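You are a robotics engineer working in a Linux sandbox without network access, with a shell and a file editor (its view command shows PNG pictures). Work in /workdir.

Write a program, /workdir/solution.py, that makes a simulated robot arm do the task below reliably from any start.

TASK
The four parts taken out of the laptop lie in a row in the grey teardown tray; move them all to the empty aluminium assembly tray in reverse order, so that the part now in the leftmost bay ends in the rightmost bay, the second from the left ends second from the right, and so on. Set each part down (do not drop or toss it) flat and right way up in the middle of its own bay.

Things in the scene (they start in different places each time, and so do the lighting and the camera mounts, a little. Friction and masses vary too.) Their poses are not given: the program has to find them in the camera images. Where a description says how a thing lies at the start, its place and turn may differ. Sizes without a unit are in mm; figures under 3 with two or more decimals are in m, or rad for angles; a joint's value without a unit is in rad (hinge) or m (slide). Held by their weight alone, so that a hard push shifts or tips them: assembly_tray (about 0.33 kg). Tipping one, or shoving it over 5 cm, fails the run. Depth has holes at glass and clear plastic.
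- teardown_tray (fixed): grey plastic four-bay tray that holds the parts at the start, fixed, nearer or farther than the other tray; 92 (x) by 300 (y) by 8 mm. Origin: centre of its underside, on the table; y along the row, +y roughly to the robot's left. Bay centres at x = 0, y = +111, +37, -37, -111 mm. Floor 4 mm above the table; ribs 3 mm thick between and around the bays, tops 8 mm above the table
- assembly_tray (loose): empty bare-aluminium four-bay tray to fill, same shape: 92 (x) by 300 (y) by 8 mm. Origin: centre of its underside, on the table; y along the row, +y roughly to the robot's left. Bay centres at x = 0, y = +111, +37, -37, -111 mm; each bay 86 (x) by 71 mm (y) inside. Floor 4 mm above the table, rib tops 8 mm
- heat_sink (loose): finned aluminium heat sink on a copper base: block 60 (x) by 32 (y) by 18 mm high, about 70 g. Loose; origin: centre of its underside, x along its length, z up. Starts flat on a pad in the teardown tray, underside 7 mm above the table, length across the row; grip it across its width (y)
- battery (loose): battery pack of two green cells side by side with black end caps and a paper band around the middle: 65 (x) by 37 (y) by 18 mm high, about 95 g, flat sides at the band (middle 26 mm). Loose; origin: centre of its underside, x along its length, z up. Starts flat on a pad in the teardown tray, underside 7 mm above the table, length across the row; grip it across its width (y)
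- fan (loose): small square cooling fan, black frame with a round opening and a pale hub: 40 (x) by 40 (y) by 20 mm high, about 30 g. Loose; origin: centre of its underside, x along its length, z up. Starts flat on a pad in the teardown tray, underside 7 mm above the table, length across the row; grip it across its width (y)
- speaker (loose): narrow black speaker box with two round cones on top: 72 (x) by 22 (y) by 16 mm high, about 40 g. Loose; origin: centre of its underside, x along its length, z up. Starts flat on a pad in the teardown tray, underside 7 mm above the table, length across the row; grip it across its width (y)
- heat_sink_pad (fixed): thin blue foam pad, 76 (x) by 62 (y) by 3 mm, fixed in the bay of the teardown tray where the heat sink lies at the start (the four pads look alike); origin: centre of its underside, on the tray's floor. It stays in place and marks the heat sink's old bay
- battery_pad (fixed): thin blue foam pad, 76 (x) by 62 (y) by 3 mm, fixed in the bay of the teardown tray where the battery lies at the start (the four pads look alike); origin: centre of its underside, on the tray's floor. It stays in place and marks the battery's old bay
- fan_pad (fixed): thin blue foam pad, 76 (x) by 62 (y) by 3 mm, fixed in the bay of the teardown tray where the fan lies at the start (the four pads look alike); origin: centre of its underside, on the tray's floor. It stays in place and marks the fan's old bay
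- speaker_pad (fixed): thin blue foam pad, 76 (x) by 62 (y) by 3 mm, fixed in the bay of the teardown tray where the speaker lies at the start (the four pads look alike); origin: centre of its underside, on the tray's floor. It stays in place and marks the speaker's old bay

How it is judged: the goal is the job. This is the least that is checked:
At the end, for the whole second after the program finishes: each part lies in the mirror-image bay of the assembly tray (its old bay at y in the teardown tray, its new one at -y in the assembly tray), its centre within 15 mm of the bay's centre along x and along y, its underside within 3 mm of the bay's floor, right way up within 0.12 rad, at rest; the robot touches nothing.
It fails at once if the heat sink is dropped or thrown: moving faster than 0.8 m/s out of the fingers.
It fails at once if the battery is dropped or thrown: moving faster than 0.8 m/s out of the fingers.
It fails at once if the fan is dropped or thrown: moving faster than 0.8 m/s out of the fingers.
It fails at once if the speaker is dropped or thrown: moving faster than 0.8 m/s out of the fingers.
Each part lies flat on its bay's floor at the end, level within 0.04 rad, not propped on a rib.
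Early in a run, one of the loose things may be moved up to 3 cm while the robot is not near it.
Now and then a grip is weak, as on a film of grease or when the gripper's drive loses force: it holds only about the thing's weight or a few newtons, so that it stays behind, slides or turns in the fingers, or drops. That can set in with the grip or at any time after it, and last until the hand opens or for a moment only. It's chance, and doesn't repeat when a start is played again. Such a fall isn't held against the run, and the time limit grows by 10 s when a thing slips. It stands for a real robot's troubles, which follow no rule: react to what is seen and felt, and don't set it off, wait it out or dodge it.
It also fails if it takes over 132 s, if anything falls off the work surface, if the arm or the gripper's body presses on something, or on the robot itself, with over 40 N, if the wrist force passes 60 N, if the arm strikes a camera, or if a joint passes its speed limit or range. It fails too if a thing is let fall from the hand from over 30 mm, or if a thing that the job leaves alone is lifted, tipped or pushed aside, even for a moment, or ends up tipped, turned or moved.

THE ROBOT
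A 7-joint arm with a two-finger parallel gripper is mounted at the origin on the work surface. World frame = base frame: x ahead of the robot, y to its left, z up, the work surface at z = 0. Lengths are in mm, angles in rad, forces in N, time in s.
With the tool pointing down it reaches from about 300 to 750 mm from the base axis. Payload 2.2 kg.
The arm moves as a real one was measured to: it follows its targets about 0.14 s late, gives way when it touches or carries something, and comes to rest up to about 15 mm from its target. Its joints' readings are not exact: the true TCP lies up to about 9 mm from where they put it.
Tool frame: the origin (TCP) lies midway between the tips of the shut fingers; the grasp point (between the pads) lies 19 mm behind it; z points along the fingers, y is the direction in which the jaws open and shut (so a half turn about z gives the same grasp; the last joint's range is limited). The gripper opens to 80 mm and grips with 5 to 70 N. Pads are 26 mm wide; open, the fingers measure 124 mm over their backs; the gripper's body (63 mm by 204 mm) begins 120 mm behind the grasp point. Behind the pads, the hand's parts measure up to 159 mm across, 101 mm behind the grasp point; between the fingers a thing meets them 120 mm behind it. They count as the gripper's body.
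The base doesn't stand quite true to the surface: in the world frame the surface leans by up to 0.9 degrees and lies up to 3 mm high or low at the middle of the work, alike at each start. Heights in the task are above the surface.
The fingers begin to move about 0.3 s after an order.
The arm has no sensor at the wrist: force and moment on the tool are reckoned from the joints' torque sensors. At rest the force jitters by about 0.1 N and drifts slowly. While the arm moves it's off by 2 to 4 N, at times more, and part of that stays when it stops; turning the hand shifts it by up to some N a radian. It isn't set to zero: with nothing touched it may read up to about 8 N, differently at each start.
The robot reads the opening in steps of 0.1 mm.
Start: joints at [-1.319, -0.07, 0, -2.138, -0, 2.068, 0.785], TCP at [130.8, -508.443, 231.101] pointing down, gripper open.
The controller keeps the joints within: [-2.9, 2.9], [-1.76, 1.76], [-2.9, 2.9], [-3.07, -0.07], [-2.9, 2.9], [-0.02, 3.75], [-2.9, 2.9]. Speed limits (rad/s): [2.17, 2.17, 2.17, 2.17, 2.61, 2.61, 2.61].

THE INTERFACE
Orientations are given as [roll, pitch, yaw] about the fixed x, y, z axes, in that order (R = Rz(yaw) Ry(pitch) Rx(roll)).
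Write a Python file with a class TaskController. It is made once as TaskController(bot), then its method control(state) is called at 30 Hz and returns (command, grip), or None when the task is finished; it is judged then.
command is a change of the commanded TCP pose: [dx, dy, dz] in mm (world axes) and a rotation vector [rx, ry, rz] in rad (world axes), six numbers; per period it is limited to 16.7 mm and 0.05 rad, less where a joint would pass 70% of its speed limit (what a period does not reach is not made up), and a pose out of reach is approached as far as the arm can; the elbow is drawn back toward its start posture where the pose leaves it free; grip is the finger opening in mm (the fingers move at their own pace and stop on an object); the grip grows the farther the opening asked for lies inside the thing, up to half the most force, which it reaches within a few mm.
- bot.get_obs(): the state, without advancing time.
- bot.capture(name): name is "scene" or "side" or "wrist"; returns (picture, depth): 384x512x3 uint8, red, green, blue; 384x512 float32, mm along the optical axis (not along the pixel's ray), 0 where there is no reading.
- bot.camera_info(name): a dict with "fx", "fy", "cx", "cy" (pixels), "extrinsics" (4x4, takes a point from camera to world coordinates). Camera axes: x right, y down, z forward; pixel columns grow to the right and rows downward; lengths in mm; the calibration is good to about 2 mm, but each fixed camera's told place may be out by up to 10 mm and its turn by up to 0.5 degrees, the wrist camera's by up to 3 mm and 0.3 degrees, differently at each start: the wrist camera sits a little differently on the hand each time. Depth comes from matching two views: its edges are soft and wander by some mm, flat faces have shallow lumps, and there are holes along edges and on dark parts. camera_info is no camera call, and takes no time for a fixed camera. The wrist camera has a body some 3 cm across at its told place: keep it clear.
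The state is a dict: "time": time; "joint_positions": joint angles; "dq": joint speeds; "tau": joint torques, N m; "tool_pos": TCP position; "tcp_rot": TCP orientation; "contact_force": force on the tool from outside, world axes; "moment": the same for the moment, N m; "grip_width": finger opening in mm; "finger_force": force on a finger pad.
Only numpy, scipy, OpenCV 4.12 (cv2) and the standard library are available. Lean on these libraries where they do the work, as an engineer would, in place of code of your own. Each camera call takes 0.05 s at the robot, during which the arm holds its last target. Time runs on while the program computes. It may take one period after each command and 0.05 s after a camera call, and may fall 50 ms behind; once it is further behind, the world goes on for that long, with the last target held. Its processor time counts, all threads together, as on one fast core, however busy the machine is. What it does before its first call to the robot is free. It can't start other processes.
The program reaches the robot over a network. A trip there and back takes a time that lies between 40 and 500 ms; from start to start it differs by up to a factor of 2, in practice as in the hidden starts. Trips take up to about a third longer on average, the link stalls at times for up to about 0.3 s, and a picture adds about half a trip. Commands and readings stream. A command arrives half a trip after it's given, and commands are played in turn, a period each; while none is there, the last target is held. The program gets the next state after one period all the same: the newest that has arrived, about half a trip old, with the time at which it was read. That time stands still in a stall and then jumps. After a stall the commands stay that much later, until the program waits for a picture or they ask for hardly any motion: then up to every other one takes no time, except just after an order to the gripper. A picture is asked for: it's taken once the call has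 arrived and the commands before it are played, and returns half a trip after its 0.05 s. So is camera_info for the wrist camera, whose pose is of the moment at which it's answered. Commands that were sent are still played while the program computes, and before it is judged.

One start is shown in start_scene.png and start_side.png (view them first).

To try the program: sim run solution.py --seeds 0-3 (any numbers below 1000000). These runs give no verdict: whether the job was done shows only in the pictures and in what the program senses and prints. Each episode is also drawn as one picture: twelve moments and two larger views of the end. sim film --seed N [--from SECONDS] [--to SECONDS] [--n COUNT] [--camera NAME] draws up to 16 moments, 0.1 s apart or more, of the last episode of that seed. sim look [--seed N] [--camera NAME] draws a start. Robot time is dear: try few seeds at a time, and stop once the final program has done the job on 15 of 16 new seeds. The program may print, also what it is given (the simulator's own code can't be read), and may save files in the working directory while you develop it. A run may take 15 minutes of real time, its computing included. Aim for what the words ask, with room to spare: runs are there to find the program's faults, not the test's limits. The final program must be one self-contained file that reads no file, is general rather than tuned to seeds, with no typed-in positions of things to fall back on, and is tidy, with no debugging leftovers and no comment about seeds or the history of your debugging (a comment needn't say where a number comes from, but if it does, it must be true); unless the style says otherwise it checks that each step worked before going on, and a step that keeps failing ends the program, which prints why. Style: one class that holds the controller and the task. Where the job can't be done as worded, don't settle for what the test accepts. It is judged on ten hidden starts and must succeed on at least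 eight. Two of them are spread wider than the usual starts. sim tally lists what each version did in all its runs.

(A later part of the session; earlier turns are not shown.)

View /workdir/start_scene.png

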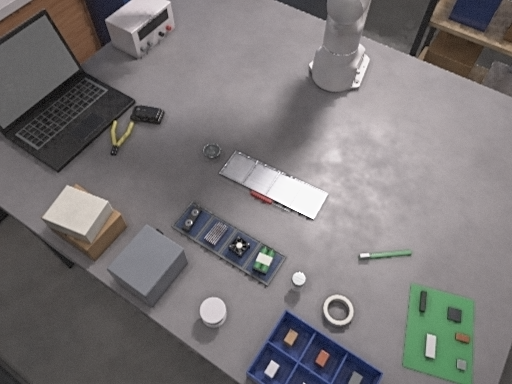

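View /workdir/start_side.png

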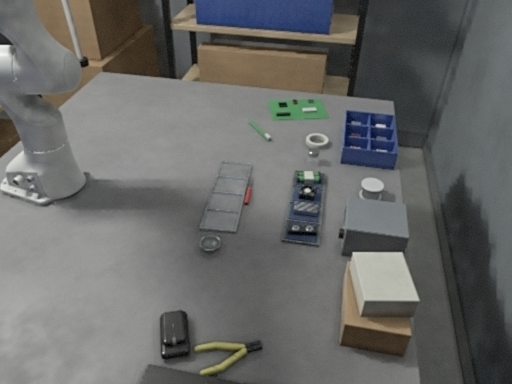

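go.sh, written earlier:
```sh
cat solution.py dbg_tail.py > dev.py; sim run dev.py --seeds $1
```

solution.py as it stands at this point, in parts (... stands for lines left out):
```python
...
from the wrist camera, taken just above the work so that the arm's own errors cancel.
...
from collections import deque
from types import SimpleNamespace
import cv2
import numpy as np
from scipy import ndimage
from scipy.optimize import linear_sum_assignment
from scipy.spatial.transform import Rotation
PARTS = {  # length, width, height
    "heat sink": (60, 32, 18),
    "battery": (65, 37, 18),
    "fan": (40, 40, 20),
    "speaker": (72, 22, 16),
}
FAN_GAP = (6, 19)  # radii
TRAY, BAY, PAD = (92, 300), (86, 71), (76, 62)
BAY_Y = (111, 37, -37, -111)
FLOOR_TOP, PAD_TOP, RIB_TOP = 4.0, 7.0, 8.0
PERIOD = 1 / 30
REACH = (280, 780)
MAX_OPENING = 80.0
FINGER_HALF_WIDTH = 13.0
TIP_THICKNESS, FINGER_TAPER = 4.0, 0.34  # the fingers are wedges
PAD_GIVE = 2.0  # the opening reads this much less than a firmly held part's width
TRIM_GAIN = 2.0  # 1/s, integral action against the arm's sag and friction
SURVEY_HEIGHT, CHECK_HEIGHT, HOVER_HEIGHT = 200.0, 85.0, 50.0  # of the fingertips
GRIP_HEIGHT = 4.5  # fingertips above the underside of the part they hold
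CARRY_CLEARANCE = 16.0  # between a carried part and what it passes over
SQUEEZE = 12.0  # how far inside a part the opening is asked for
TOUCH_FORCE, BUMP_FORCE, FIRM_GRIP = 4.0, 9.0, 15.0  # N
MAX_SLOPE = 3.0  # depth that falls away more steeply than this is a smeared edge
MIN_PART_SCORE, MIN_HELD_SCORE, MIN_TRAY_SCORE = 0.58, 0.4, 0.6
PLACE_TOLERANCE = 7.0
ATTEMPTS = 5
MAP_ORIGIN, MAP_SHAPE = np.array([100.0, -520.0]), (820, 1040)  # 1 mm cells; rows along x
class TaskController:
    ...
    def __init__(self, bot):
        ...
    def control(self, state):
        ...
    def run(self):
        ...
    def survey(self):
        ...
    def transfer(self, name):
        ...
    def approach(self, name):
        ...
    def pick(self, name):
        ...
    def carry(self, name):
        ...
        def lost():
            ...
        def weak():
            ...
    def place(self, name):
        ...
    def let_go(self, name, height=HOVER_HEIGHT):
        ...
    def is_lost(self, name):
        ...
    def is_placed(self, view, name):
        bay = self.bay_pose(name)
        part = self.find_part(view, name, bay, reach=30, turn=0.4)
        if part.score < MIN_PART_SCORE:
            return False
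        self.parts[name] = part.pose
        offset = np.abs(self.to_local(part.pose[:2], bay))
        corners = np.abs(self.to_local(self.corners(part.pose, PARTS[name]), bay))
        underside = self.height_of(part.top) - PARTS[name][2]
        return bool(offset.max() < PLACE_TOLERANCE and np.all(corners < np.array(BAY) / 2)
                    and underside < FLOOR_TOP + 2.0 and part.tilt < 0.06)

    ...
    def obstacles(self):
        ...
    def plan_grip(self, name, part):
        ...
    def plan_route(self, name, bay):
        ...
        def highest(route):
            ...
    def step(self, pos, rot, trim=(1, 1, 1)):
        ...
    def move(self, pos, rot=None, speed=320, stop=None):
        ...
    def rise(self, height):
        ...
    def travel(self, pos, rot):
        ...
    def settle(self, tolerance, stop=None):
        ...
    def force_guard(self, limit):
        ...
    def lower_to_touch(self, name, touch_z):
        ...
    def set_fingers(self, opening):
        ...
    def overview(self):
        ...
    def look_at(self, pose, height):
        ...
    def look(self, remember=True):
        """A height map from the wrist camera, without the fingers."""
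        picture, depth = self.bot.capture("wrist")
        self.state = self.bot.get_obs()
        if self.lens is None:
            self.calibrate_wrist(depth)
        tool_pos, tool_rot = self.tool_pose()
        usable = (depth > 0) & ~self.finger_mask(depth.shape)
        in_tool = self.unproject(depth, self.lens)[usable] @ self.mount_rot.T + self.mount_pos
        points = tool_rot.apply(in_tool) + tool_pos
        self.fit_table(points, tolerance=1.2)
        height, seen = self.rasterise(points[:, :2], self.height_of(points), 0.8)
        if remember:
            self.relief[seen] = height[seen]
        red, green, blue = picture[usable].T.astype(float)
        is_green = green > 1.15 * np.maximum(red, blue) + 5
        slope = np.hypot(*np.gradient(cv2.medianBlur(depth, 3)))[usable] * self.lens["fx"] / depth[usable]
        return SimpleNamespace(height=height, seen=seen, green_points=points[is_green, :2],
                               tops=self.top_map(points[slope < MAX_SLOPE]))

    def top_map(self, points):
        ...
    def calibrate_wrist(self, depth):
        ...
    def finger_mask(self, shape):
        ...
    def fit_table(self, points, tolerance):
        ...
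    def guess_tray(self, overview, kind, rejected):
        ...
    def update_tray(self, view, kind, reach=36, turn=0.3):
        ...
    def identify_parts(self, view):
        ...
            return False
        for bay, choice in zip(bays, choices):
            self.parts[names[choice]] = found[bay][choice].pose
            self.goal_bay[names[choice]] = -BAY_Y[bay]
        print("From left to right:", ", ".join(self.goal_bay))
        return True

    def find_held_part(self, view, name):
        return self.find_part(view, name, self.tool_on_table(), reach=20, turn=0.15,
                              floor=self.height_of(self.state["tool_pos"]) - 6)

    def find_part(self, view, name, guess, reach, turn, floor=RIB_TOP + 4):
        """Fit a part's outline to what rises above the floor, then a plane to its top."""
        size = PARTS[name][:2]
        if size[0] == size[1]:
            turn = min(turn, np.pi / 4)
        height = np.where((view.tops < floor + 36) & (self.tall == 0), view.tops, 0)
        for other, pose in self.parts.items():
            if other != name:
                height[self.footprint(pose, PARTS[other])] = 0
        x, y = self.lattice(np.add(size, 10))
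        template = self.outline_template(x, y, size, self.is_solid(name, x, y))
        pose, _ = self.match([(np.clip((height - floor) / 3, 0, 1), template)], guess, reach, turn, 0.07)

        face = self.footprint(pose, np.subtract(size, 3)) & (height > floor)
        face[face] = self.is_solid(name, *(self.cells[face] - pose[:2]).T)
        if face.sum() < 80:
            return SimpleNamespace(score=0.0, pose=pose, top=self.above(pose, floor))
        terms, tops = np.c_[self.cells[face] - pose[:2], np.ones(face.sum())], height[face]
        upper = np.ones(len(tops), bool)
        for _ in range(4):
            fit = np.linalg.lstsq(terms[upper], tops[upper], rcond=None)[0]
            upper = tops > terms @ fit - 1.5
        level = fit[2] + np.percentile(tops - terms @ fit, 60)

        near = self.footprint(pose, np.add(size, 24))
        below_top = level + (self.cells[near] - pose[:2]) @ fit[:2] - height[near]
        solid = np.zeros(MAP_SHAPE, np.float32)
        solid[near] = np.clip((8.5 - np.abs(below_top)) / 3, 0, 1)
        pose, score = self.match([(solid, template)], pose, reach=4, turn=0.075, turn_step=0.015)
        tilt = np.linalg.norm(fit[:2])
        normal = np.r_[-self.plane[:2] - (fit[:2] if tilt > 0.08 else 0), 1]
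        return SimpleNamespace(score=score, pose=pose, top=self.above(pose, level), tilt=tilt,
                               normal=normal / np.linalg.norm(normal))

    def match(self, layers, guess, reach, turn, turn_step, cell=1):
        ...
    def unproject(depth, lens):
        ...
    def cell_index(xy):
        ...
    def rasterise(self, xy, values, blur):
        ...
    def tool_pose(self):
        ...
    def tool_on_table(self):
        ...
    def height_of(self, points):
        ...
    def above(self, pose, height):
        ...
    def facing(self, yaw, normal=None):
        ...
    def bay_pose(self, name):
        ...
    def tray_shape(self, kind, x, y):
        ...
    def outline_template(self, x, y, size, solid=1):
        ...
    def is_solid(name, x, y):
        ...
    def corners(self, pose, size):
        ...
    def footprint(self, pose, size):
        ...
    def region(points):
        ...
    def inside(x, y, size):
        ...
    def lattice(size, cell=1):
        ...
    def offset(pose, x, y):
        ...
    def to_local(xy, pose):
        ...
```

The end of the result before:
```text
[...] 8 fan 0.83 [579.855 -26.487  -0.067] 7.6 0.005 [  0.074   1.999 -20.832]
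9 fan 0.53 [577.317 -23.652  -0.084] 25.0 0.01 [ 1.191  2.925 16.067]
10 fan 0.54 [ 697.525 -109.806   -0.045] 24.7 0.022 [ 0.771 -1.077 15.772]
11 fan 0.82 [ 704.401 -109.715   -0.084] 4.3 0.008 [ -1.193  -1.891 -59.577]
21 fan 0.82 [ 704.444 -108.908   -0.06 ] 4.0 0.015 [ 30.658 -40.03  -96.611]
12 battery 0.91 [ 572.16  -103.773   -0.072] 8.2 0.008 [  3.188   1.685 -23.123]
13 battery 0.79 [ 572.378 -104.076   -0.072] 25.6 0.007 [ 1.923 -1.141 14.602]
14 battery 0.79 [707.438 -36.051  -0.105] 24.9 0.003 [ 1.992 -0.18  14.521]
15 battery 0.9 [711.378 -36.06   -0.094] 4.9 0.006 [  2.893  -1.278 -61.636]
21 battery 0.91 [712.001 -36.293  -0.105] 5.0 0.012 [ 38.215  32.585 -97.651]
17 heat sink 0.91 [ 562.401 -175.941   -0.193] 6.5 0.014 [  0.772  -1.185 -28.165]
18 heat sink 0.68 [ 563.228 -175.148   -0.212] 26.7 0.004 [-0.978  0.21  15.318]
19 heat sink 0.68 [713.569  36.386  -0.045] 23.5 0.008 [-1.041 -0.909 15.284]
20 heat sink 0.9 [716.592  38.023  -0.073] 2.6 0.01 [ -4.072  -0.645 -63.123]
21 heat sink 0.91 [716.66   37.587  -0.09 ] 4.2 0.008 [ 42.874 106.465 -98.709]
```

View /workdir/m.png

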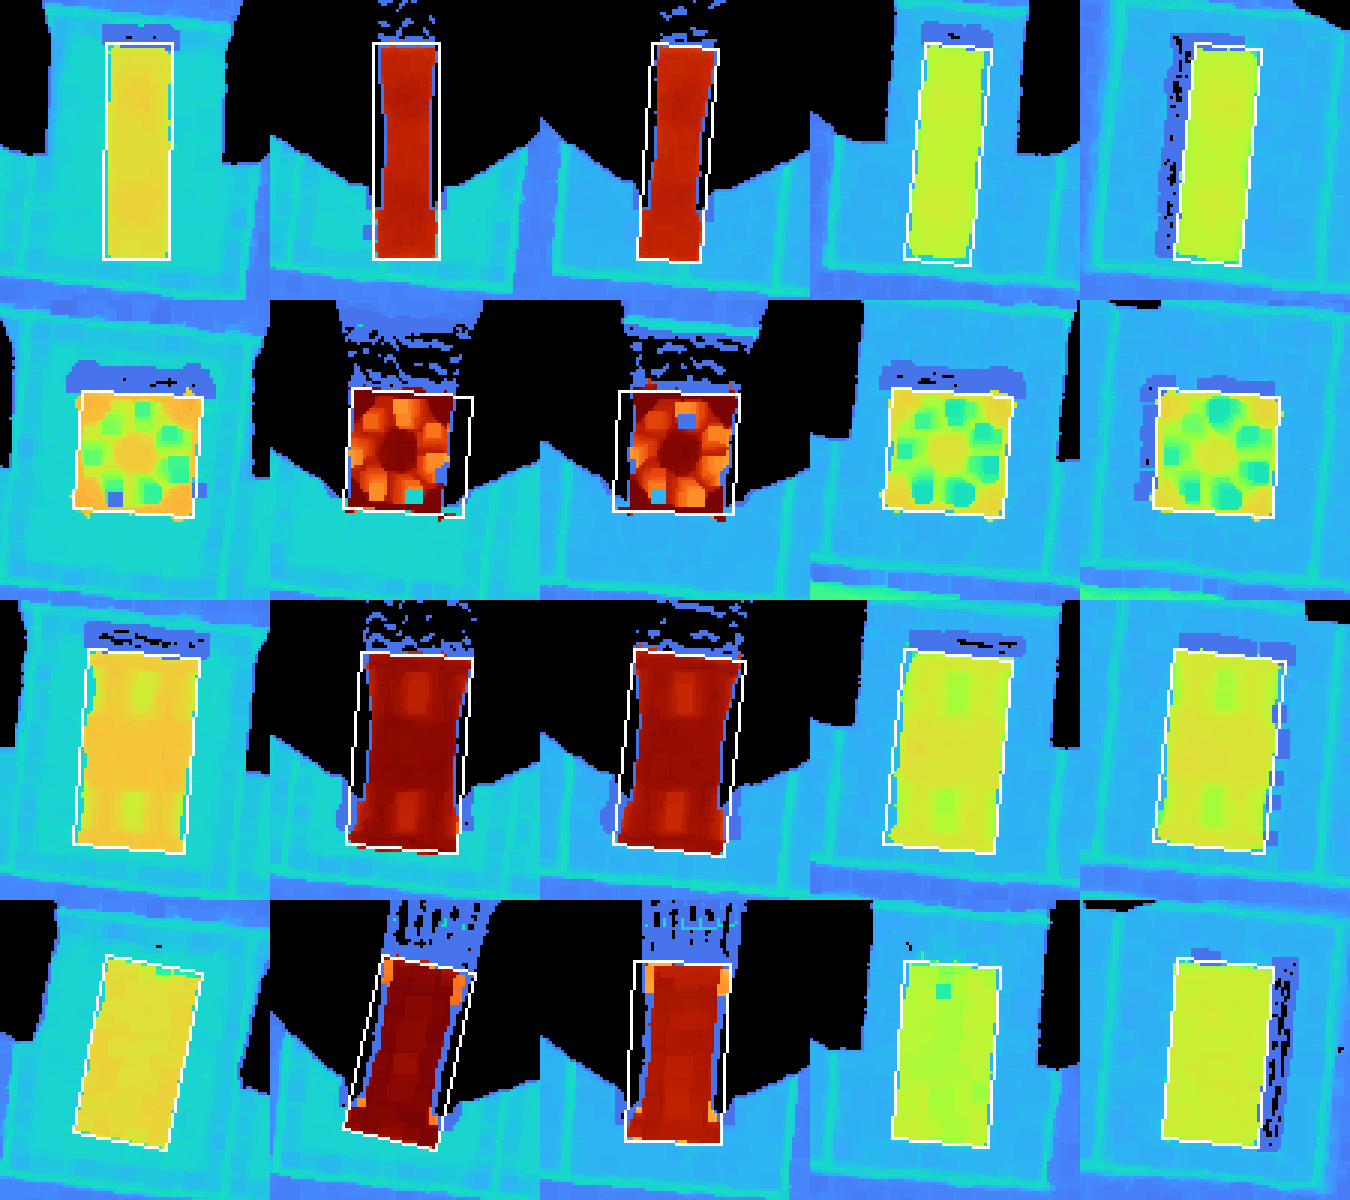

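```bash
cd /workdir; head -8 p2.py > ph.py; cat ph.py - > p3.py <<'E'
cut("    def find_held_part","    def find_part",'''    def find_held_part(self, view, name):
        """The jaws fix a held part's turn and sideways place; the picture gives the rest."""
        tool = self.tool_on_table()
        part = self.find_part(view, name, tool, reach=20, turn=0.0,
                              floor=self.height_of(self.state["tool_pos"]) - 6)
        part.pose = self.offset(tool, self.to_local(part.pose[:2], tool)[0], 0)
        return part

''')
r('''        if self.lens is None:
            self.calibrate_wrist(depth)
''','''        if self.lens is None:
            self.calibrate_wrist(depth)
        depth = cv2.medianBlur(depth, 3)
''')
r("np.gradient(cv2.medianBlur(depth, 3))","np.gradient(depth)")
r("FLOOR_TOP + 2.0","FLOOR_TOP + 2.5")
open('solution.py','w').write(s)
E
python3 p3.py; rm d/run_*; sh go.sh 9-12; for f in $(ls -tr d/run_*.txt); do echo $f; grep -v 'tray.*True' $f | cut -c1-130; done
```

```text
seed 9: ran (84.64 s, 2.38 s of it while the program computed)
  peaks (forces smoothed over 0.04 s; joint_speed as a share of its limit): {'wrist_N': 5.63, 'joint_speed': 0.44}
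  printed:
    tag 82533
    From left to right: heat sink, fan, speaker, battery
    15.9 s: the heat sink was not held firmly on lifting
    Done: all four parts lie in their bays.
seed 10: ran (74.2 s, 2.3 s of it while the program computed)
  peaks (forces smoothed over 0.04 s; joint_speed as a share of its limit): {'wrist_N': 4.95, 'joint_speed': 0.4}
  printed:
    tag 92549
    From left to right: speaker, battery, fan, heat sink
    Done: all four parts lie in their bays.
seed 11: ran (92.7 s, 2.65 s of it while the program computed)
  peaks (forces smoothed over 0.04 s; joint_speed as a share of its limit): {'wrist_N': 9.59, 'joint_speed': 0.38}
  printed:
    tag 90561
    From left to right: speaker, heat sink, fan, battery
    33.4 s: the heat sink was not held firmly on lifting
    40.4 s: the heat sink was not held firmly on lifting
    Done: all four parts lie in their bays.
seed 12: ran (76.99 s, 2.3 s of it while the program computed)
  peaks (forces smoothed over 0.04 s; joint_speed as a share of its limit): {'wrist_N': 7.46, 'joint_speed': 0.33}
  printed:
    tag 3477
    From left to right: heat sink, battery, fan, speaker
    Done: all four parts lie in their bays.
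seed 9 drawn, picture: /workdir/pics/film_18_9.png
seed 10 drawn, picture: /workdir/pics/film_18_10.png
seed 11 drawn, picture: /workdir/pics/film_18_11.png
seed 12 drawn, picture: /workdir/pics/film_18_12.png
4 run
d/run_92549.txt
9.50   part 4 speaker 0.88 [532.44  83.27  -0.23] under 7.45 tilt 0.01 inbay [-136.45  198.79] rel [  1.49   5.01 -30.04]
9.50 grip speaker [532.71  83.29  15.24] 38.00 11.50
12.57 route 2 8.0 err [ 1.01  0.58 -0.07] w 19.70 f 35.00
15.18   part 5 speaker 0.74 [529.38  83.14  -0.23] under 24.64 tilt 0.01 inbay [-139.5   198.46] rel [-0.97  0.23 11.57]
17.94   part 6 speaker 0.73 [ 653.28 -124.28   -0.06] under 26.74 tilt 0.01 inbay [-1.26 -1.6 ] rel [-1.    0.06 11.59]
21.05 touch 0.60 err [1.1  0.71 1.03] F 4.34
23.02   part 7 speaker 0.87 [ 655.97 -122.84   -0.05] under 4.46 tilt 0.00 inbay [2. 1.] rel [ -4.57  -0.34 -61.43]
25.10   part 8 battery 0.90 [528.64   7.2   -0.09] under 7.28 tilt 0.00 inbay [-133.39   48.63] rel [  4.57   4.58 -27.33]
25.10 grip battery [528.94   7.21  14.77] 53.00 13.50
27.98 route 1 8.0 err [ 1.01 -0.5   0.68] w 34.54 f 35.00
30.17   part 9 battery 0.81 [527.5    6.83  -0.11] under 23.36 tilt 0.00 inbay [-134.49   48.19] rel [-1.    0.09 12.67]
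32.84   part 10 battery 0.79 [657.73 -50.13  -0.06] under 23.35 tilt 0.00 inbay [-2.12 -1.31] rel [-1.    0.06 12.66]
35.48 touch 0.34 err [1.52 0.16 1.  ] F 4.83
37.63   part 11 battery 0.89 [661.69 -49.06  -0.09] under 4.23 tilt 0.00 inbay [ 2. -0.] rel [ -1.8   -0.98 -62.62]
39.79   part 12 fan 0.82 [516.44 -68.93  -0.14] under 6.54 tilt 0.01 inbay [-141.68 -103.12] rel [  0.16   1.96 -26.95]
39.79 grip fan [516.77 -68.93  13.47] 56.00 15.50
42.79 route 2 9.688445 err [ 1.08  0.39 -0.04] w 37.77 f 34.94
44.91   part 13 fan 0.55 [514.78 -67.38  -0.07] under 25.56 tilt 0.01 inbay [-143.44 -101.67] rel [-1.62  1.17 15.22]
48.30   part 14 fan 0.54 [662.34  21.04  -0.11] under 24.87 tilt 0.01 inbay [-1.83 -5.  ] rel [-2.14 -2.87 15.01]
51.59 touch -0.90 err [ 2.02 -0.13  1.  ] F 4.81
53.71   part 15 fan 0.83 [667.49  25.72  -0.06] under 3.41 tilt 0.01 inbay [ 3. -0.] rel [ -0.52  -0.15 -59.26]
57.33   part 16 heat sink 0.92 [ 511.69 -146.01   -0.22] under 5.41 tilt 0.02 inbay [-141.49 -255.34] rel [ -2.56  -0.5  -26.34]
57.33 grip heat sink [ 511.96 -146.02   12.34] 48.00 13.17
60.09 route 2 9.688445 err [ 0.73 -0.32  0.19] w 29.80 f 35.00
61.84   part 17 heat sink 0.69 [ 511.9 -146.1   -0.2] under 25.82 tilt 0.01 inbay [-141.27 -255.41] rel [-1.96  0.42 13.72]
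65.78   part 18 heat sink 0.69 [670.01  99.2   -0.08] under 22.58 tilt 0.02 inbay [-0.18 -0.5 ] rel [-0.94  1.06 13.64]
68.78 touch -0.97 err [0.96 0.22 1.  ] F 4.63
70.92   part 19 heat sink 0.91 [670.56  99.68  -0.06] under 1.31 tilt 0.02 inbay [1. 1.] rel [ -0.76   0.2  -63.16]
72.62   part 20 speaker 0.88 [ 657.09 -120.92   -0.06] under 4.43 tilt 0.01 inbay [1. 2.] rel [  23.85 -112.5   -98.94]
72.62   part 20 battery 0.90 [661.7  -49.06  -0.03] under 4.23 tilt 0.00 inbay [ 1. -0.] rel [ 28.45 -40.65 -97.08]
72.62   part 20 fan 0.83 [667.43  24.72  -0.05] under 3.38 tilt 0.01 inbay [ 2. -0.] rel [ 34.19  33.13 -95.85]
72.62   part 20 heat sink 0.92 [670.1   97.7   -0.06] under 3.28 tilt 0.00 inbay [-0. -1.] rel [ 36.86 106.11 -97.95]
d/run_3477.txt
9.25   part 4 heat sink 0.92 [572.71 -39.15   0.01] under 5.36 tilt 0.01 inbay [130.08 -37.14] rel [ -2.73  -1.91 -26.71]
9.25 grip heat sink [572.99 -39.15  17.08] 48.00 13.10
11.91 route 1 8.0 err [-1.69 -1.09  0.73] w 29.59 f 35.00
13.79   part 5 heat sink 0.70 [575.52 -40.28   0.05] under 23.50 tilt 0.01 inbay [133.   -37.96] rel [ 2.05 -0.99 13.18]
15.82   part 6 heat sink 0.69 [448.11  11.43  -0.07] under 27.38 tilt 0.02 inbay [ 1.94 -1.82] rel [ 1.92 -1.22 13.22]
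18.61 touch -0.73 err [ 0.42 -0.    1.02] F 4.59
20.96   part 7 heat sink 0.92 [446.71  13.41  -0.1 ] under 2.02 tilt 0.01 inbay [1. 0.] rel [  0.92   0.73 -60.04]
23.43   part 8 battery 0.91 [ 564.68 -109.32   -0.23] under 7.37 tilt 0.00 inbay [ 131.95 -182.77] rel [  1.44   1.01 -26.7 ]
23.43 grip battery [ 564.97 -109.33   18.34] 53.00 13.50
26.31 route 1 16.484304 err [ 1.04  0.84 -0.19] w 34.34 f 34.99
28.27   part 9 battery 0.80 [ 566.07 -109.74   -0.21] under 32.74 tilt 0.01 inbay [ 133.38 -183.03] rel [-0.97  0.23 13.46]
30.82   part 10 battery 0.80 [449.58  85.45  -0.1 ] under 33.44 tilt 0.02 inbay [-5.44 -2.05] rel [-0.99  0.11 13.55]
34.20 touch 0.44 err [ 1.09 -0.45  0.97] F 5.33
37.54   part 11 battery 0.90 [457.08  85.71  -0.08] under 4.32 tilt 0.00 inbay [ 2. -0.] rel [  2.2   -0.96 -62.66]
40.28   part 12 fan 0.83 [ 557.29 -189.05   -0.2 ] under 6.64 tilt 0.01 inbay [ 130.72 -336.62] rel [ -0.88   0.23 -22.76]
40.28 grip fan [ 557.6  -189.07   17.24] 56.00 15.50
43.28 route 1 22.534412 err [ 0.4  -0.44 -0.84] w 37.77 f 34.89
45.30   part 13 fan 0.55 [ 557.44 -185.93   -0.17] under 38.67 tilt 0.02 inbay [ 130.54 -333.5 ] rel [-0.34  3.13 15.7 ]
48.27   part 14 fan 0.55 [458.98 155.84  -0.13] under 38.35 tilt 0.01 inbay [-4.73 -5.1 ] rel [-1.32 -2.87 15.73]
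51.80 touch -0.82 err [1.32 0.33 0.99] F 5.04
54.92   part 15 fan 0.83 [466.24 160.15  -0.13] under 3.37 tilt 0.01 inbay [ 3. -0.] rel [  1.39   0.07 -61.94]
58.38   part 16 speaker 0.88 [ 548.66 -261.31   -0.2 ] under 7.65 tilt 0.02 inbay [ 132.01 -483.61] rel [ -3.73  -4.36 -25.08]
58.38 grip speaker [ 548.86 -261.35   18.02] 38.00 11.50
60.98 route 1 23.814701 err [ 0.58 -0.54  0.24] w 19.39 f 35.00
63.16   part 17 speaker 0.74 [ 548.24 -261.24   -0.19] under 39.19 tilt 0.01 inbay [ 131.59 -483.59] rel [-0.98  0.2  11.04]
67.26   part 18 speaker 0.74 [472.5  233.43  -0.1 ] under 35.13 tilt 0.00 inbay [ 0.37 -1.47] rel [-0.99  0.12 11.15]
71.25 touch 0.56 err [-0.16  0.08  0.98] F 5.18
73.78   part 19 speaker 0.88 [472.64 234.9   -0.11] under 4.62 tilt 0.01 inbay [1. 1.] rel [ -0.87   0.14 -65.58]
75.41   part 20 heat sink 0.90 [447.73  13.3   -0.1 ] under 3.30 tilt 0.00 inbay [0.01 0.  ] rel [  18.88 -117.79  -99.69]
75.41   part 20 battery 0.91 [456.87  85.73  -0.11] under 4.27 tilt 0.00 inbay [ 1. -1.] rel [ 28.01 -45.35 -98.29]
75.41   part 20 fan 0.83 [466.24 160.15  -0.13] under 3.39 tilt 0.00 inbay [ 2. -0.] rel [ 37.39  29.06 -96.72]
75.41   part 20 speaker 0.89 [472.41 232.91  -0.11] under 4.58 tilt 0.01 inbay [ 0. -1.] rel [ 43.56 101.83 -99.16]
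d/run_82533.txt
9.34   part 4 heat sink 0.92 [645.58 149.74  -0.08] under 5.33 tilt 0.02 inbay [184.06 301.72] rel [ -4.18   6.07 -26.69]
9.34 grip heat sink [645.94 149.69  17.76] 48.00 13.19
12.71 route 2 8.405646 err [-2.98 -0.48  0.83] w 29.69 f 34.98
14.57 touch -4.50 err [-1.93 -0.6   0.11] F 2.53
17.50   part 5 heat sink 0.91 [646.   148.93  -0.07] under 5.35 tilt 0.01 inbay [184.37 300.87] rel [  2.6    0.01 -26.71]
17.50 grip heat sink [646.34 148.91  17.95] 48.00 13.22
21.52 route 2 8.272087 err [ 0.94  0.25 -0.39] w 28.79 f 35.00
23.29   part 6 heat sink 0.68 [647.37 149.74  -0.08] under 25.26 tilt 0.02 inbay [185.83 301.51] rel [-2.    0.13 14.36]
27.41   part 7 heat sink 0.65 [ 496.94 -168.      0.07] under 20.77 tilt 0.05 inbay [2.57 1.94] rel [-2.06  0.77 11.82]
30.16 touch -0.84 err [ 0.66 -0.04  0.8 ] F 4.67
32.42   part 8 heat sink 0.92 [ 495.73 -171.11    0.14] under 1.63 tilt 0.02 inbay [ 1. -1.] rel [ -0.39  -1.36 -61.11]
35.08   part 9 fan 0.84 [646.23  70.17   0.25] under 6.68 tilt 0.00 inbay [179.3  146.53] rel [ -4.24   2.71 -18.65]
35.08 grip fan [646.63  70.13  18.53] 56.00 15.50
38.58 route 2 13.621199 err [-2.43 -0.18 -1.06] w 37.07 f 35.00
40.76   part 10 fan 0.54 [650.18  74.82   0.26] under 31.56 tilt 0.02 inbay [183.78 150.67] rel [ 0.98  4.37 15.53]
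44.23   part 11 fan 0.53 [487.86 -93.45   0.12] under 28.65 tilt 0.01 inbay [1.48 2.04] rel [ 1.63  3.22 15.46]
47.39 touch -1.60 err [ 3.18 -0.01  1.  ] F 4.78
49.73   part 12 fan 0.83 [489.51 -96.33   0.11] under 3.54 tilt 0.01 inbay [3. 0.] rel [  4.37   0.14 -57.43]
52.19   part 13 speaker 0.89 [651.62  -2.34   0.13] under 7.56 tilt 0.01 inbay [174.76   0.94] rel [  1.39   1.34 -28.43]
52.19 grip speaker [651.92  -2.38  19.11] 38.00 11.50
55.12 route 1 8.0 err [ 1.03 -0.87  0.11] w 17.88 f 35.00
56.82   part 14 speaker 0.67 [651.79  -3.     0.11] under 24.01 tilt 0.00 inbay [174.85   0.27] rel [-1.98 -0.26 11.56]
60.85   part 15 speaker 0.67 [477.03 -24.2    0.1 ] under 25.64 tilt 0.01 inbay [-2.19 -3.92] rel [-1.99 -0.23 11.65]
63.38 touch 1.34 err [ 2.8  -0.12  0.99] F 5.94
65.74   part 16 speaker 0.88 [481.97 -21.7    0.11] under 4.56 tilt 0.01 inbay [3. 0.] rel [  0.09  -2.56 -58.77]
68.08   part 17 battery 0.91 [657.79 -73.04   0.19] under 7.27 tilt 0.01 inbay [ 171.84 -145.01] rel [ -5.49   3.06 -22.93]
68.08 grip battery [658.12 -73.08  18.86] 53.00 13.50
70.74 route 2 13.621199 err [-1.85  0.18  0.87] w 33.73 f 34.99
72.54   part 18 battery 0.77 [659.68 -72.83   0.19] under 28.62 tilt 0.01 inbay [ 173.74 -145.01] rel [ 0.98  0.19 12.66]
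75.30   part 19 battery 0.79 [469.18  50.61   0.13] under 30.67 tilt 0.01 inbay [-2.48 -1.7 ] rel [ 1.99  0.23 12.75]
78.96 touch 0.12 err [ 1.4  -0.44  0.99] F 5.29
81.35   part 20 battery 0.90 [473.01  50.76   0.11] under 4.31 tilt 0.00 inbay [ 2. -1.] rel [  1.19  -1.96 -56.57]
83.07   part 21 heat sink 0.91 [ 496.95 -169.96    0.13] under 3.33 tilt 0.01 inbay [1. 0.] rel [  39.62 -113.79  -98.76]
83.07   part 21 fan 0.81 [490.63 -97.21   0.08] under 3.41 tilt 0.01 inbay [ 3. -1.] rel [ 33.3  -41.03 -97.06]
83.07   part 21 speaker 0.86 [482.1  -22.7    0.11] under 4.51 tilt 0.00 inbay [3. 0.] rel [  24.77   33.48 -100.41]
83.07   part 21 battery 0.93 [471.92  48.61   0.1 ] under 4.26 tilt 0.00 inbay [ 1. -2.] rel [ 14.6  104.79 -99.14]
d/run_90561.txt
8.71   part 4 speaker 0.89 [533.29 100.54  -0.24] under 7.53 tilt 0.00 inbay [-124.75   90.61] rel [  1.83   3.89 -29.59]
8.71 grip speaker [533.53 100.49  14.64] 38.00 11.50
11.54 route 2 8.0 err [0.75 0.47 1.03] w 19.59 f 35.00
13.73   part 5 speaker 0.74 [532.02 100.57  -0.25] under 23.30 tilt 0.01 inbay [-126.01   90.51] rel [-0.97  0.23 10.77]
16.74   part 6 speaker 0.74 [645.24  -2.34  -0.11] under 24.84 tilt 0.01 inbay [-0.89 -1.83] rel [-0.99  0.11 10.7 ]
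21.18 touch 0.75 err [1.25 0.04 1.03] F 4.84
23.44   part 7 speaker 0.89 [647.85  -1.78  -0.09] under 4.62 tilt 0.01 inbay [2. 0.] rel [ -3.05  -1.   -59.39]
26.08   part 8 heat sink 0.91 [515.54  33.22  -0.26] under 5.28 tilt 0.02 inbay [-133.27  -53.19] rel [  3.64   4.03 -29.65]
26.08 grip heat sink [515.8   33.16  11.49] 48.00 13.17
29.00 route 1 9.469819 err [0.73 0.34 0.31] w 29.80 f 35.00
32.13 touch 3.90 err [0.58 0.48 1.05] F 9.50
34.15   part 9 heat sink 0.91 [515.41  33.9   -0.28] under 5.56 tilt 0.01 inbay [-133.47  -52.53] rel [  1.7    0.64 -22.24]
34.15 grip heat sink [515.66  33.83  12.41] 48.00 13.43
37.74 route 1 9.469819 err [ 0.95  0.12 -0.32] w 30.70 f 12.14
39.04 touch -2.10 err [2.03 0.21 1.  ] F 5.35
42.00   part 10 heat sink 0.91 [516.46  33.36  -0.27] under 5.43 tilt 0.01 inbay [-132.37  -52.96] rel [ -0.88  -1.03 -27.08]
42.00 grip heat sink [516.72  33.29  12.14] 48.00 13.35
45.88 route 1 8.0 err [ 0.9   1.09 -0.42] w 29.19 f 35.00
48.17   part 11 heat sink 0.69 [514.54  33.45  -0.27] under 25.64 tilt 0.01 inbay [-134.29  -53.07] rel [-0.96  0.26 14.7 ]
50.77   part 12 heat sink 0.68 [652.75  72.33  -0.12] under 24.45 tilt 0.01 inbay [-2.19  0.22] rel [-0.99  0.11 14.7 ]
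53.67 touch -0.67 err [ 2.22 -0.22  1.  ] F 4.66
55.79   part 13 heat sink 0.91 [656.57  70.71  -0.12] under 1.20 tilt 0.04 inbay [ 3. -1.] rel [ -1.22   0.37 -64.57]
59.27   part 14 fan 0.83 [507.1  -45.85  -0.24] under 6.69 tilt 0.01 inbay [-133.3  -206.72] rel [ -0.98   2.76 -23.7 ]
59.27 grip fan [507.4  -45.94  12.71] 56.00 15.50
61.81 route 1 17.465849 err [ 0.48  0.25 -0.28] w 37.27 f 35.00
63.88   part 15 fan 0.52 [507.74 -49.74  -0.27] under 33.40 tilt 0.02 inbay [-132.25 -210.52] rel [-1.91 -3.66 15.22]
66.76   part 16 fan 0.53 [659.98 141.26  -0.13] under 31.32 tilt 0.02 inbay [-2.08 -6.49] rel [-1.28 -2.88 14.85]
70.08 touch -1.41 err [2.46 0.55 0.99] F 4.75
72.11   part 17 fan 0.83 [665.71 147.17  -0.12] under 3.64 tilt 0.01 inbay [3. 1.] rel [  0.36  -0.46 -60.44]
76.02   part 18 battery 0.92 [ 497.97 -119.58    0.  ] under 7.38 tilt 0.00 inbay [-135.57 -356.01] rel [ -1.47   0.08 -26.13]
76.02 grip battery [ 498.24 -119.68   13.01] 53.00 13.50
78.93 route 1 23.879549 err [ 0.82 -0.25  0.51] w 34.04 f 35.00
80.98   part 19 battery 0.78 [ 497.71 -119.98   -0.03] under 39.64 tilt 0.01 inbay [-135.8  -356.43] rel [-2.    0.02 13.18]
84.21   part 20 battery 0.78 [672.05 217.61  -0.12] under 33.41 tilt 0.02 inbay [ 1.2  -3.28] rel [-1.87  1.2  13.05]
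87.17 touch 0.40 err [1.42 0.56 0.98] F 4.42
89.32   part 21 battery 0.89 [673.53 220.76  -0.12] under 4.31 tilt 0.01 inbay [3. 1.] rel [  0.14  -0.23 -62.65]
91.03   part 22 speaker 0.90 [647.95  -0.78  -0.11] under 4.61 tilt 0.01 inbay [1. 1.] rel [  18.46 -114.95  -98.43]
91.03   part 22 heat sink 0.93 [658.55  70.5   -0.09] under 2.30 tilt 0.01 inbay [ 4. -1.] rel [ 29.06 -43.67 -98.9 ]
91.03   part 22 fan 0.83 [665.7  147.17  -0.11] under 3.36 tilt 0.00 inbay [3. 2.] rel [ 36.21  33.   -96.1 ]
91.03   part 22 battery 0.91 [672.43 219.87  -0.12] under 4.28 tilt 0.01 inbay [2. 1.] rel [ 42.94 105.7  -97.42]
```

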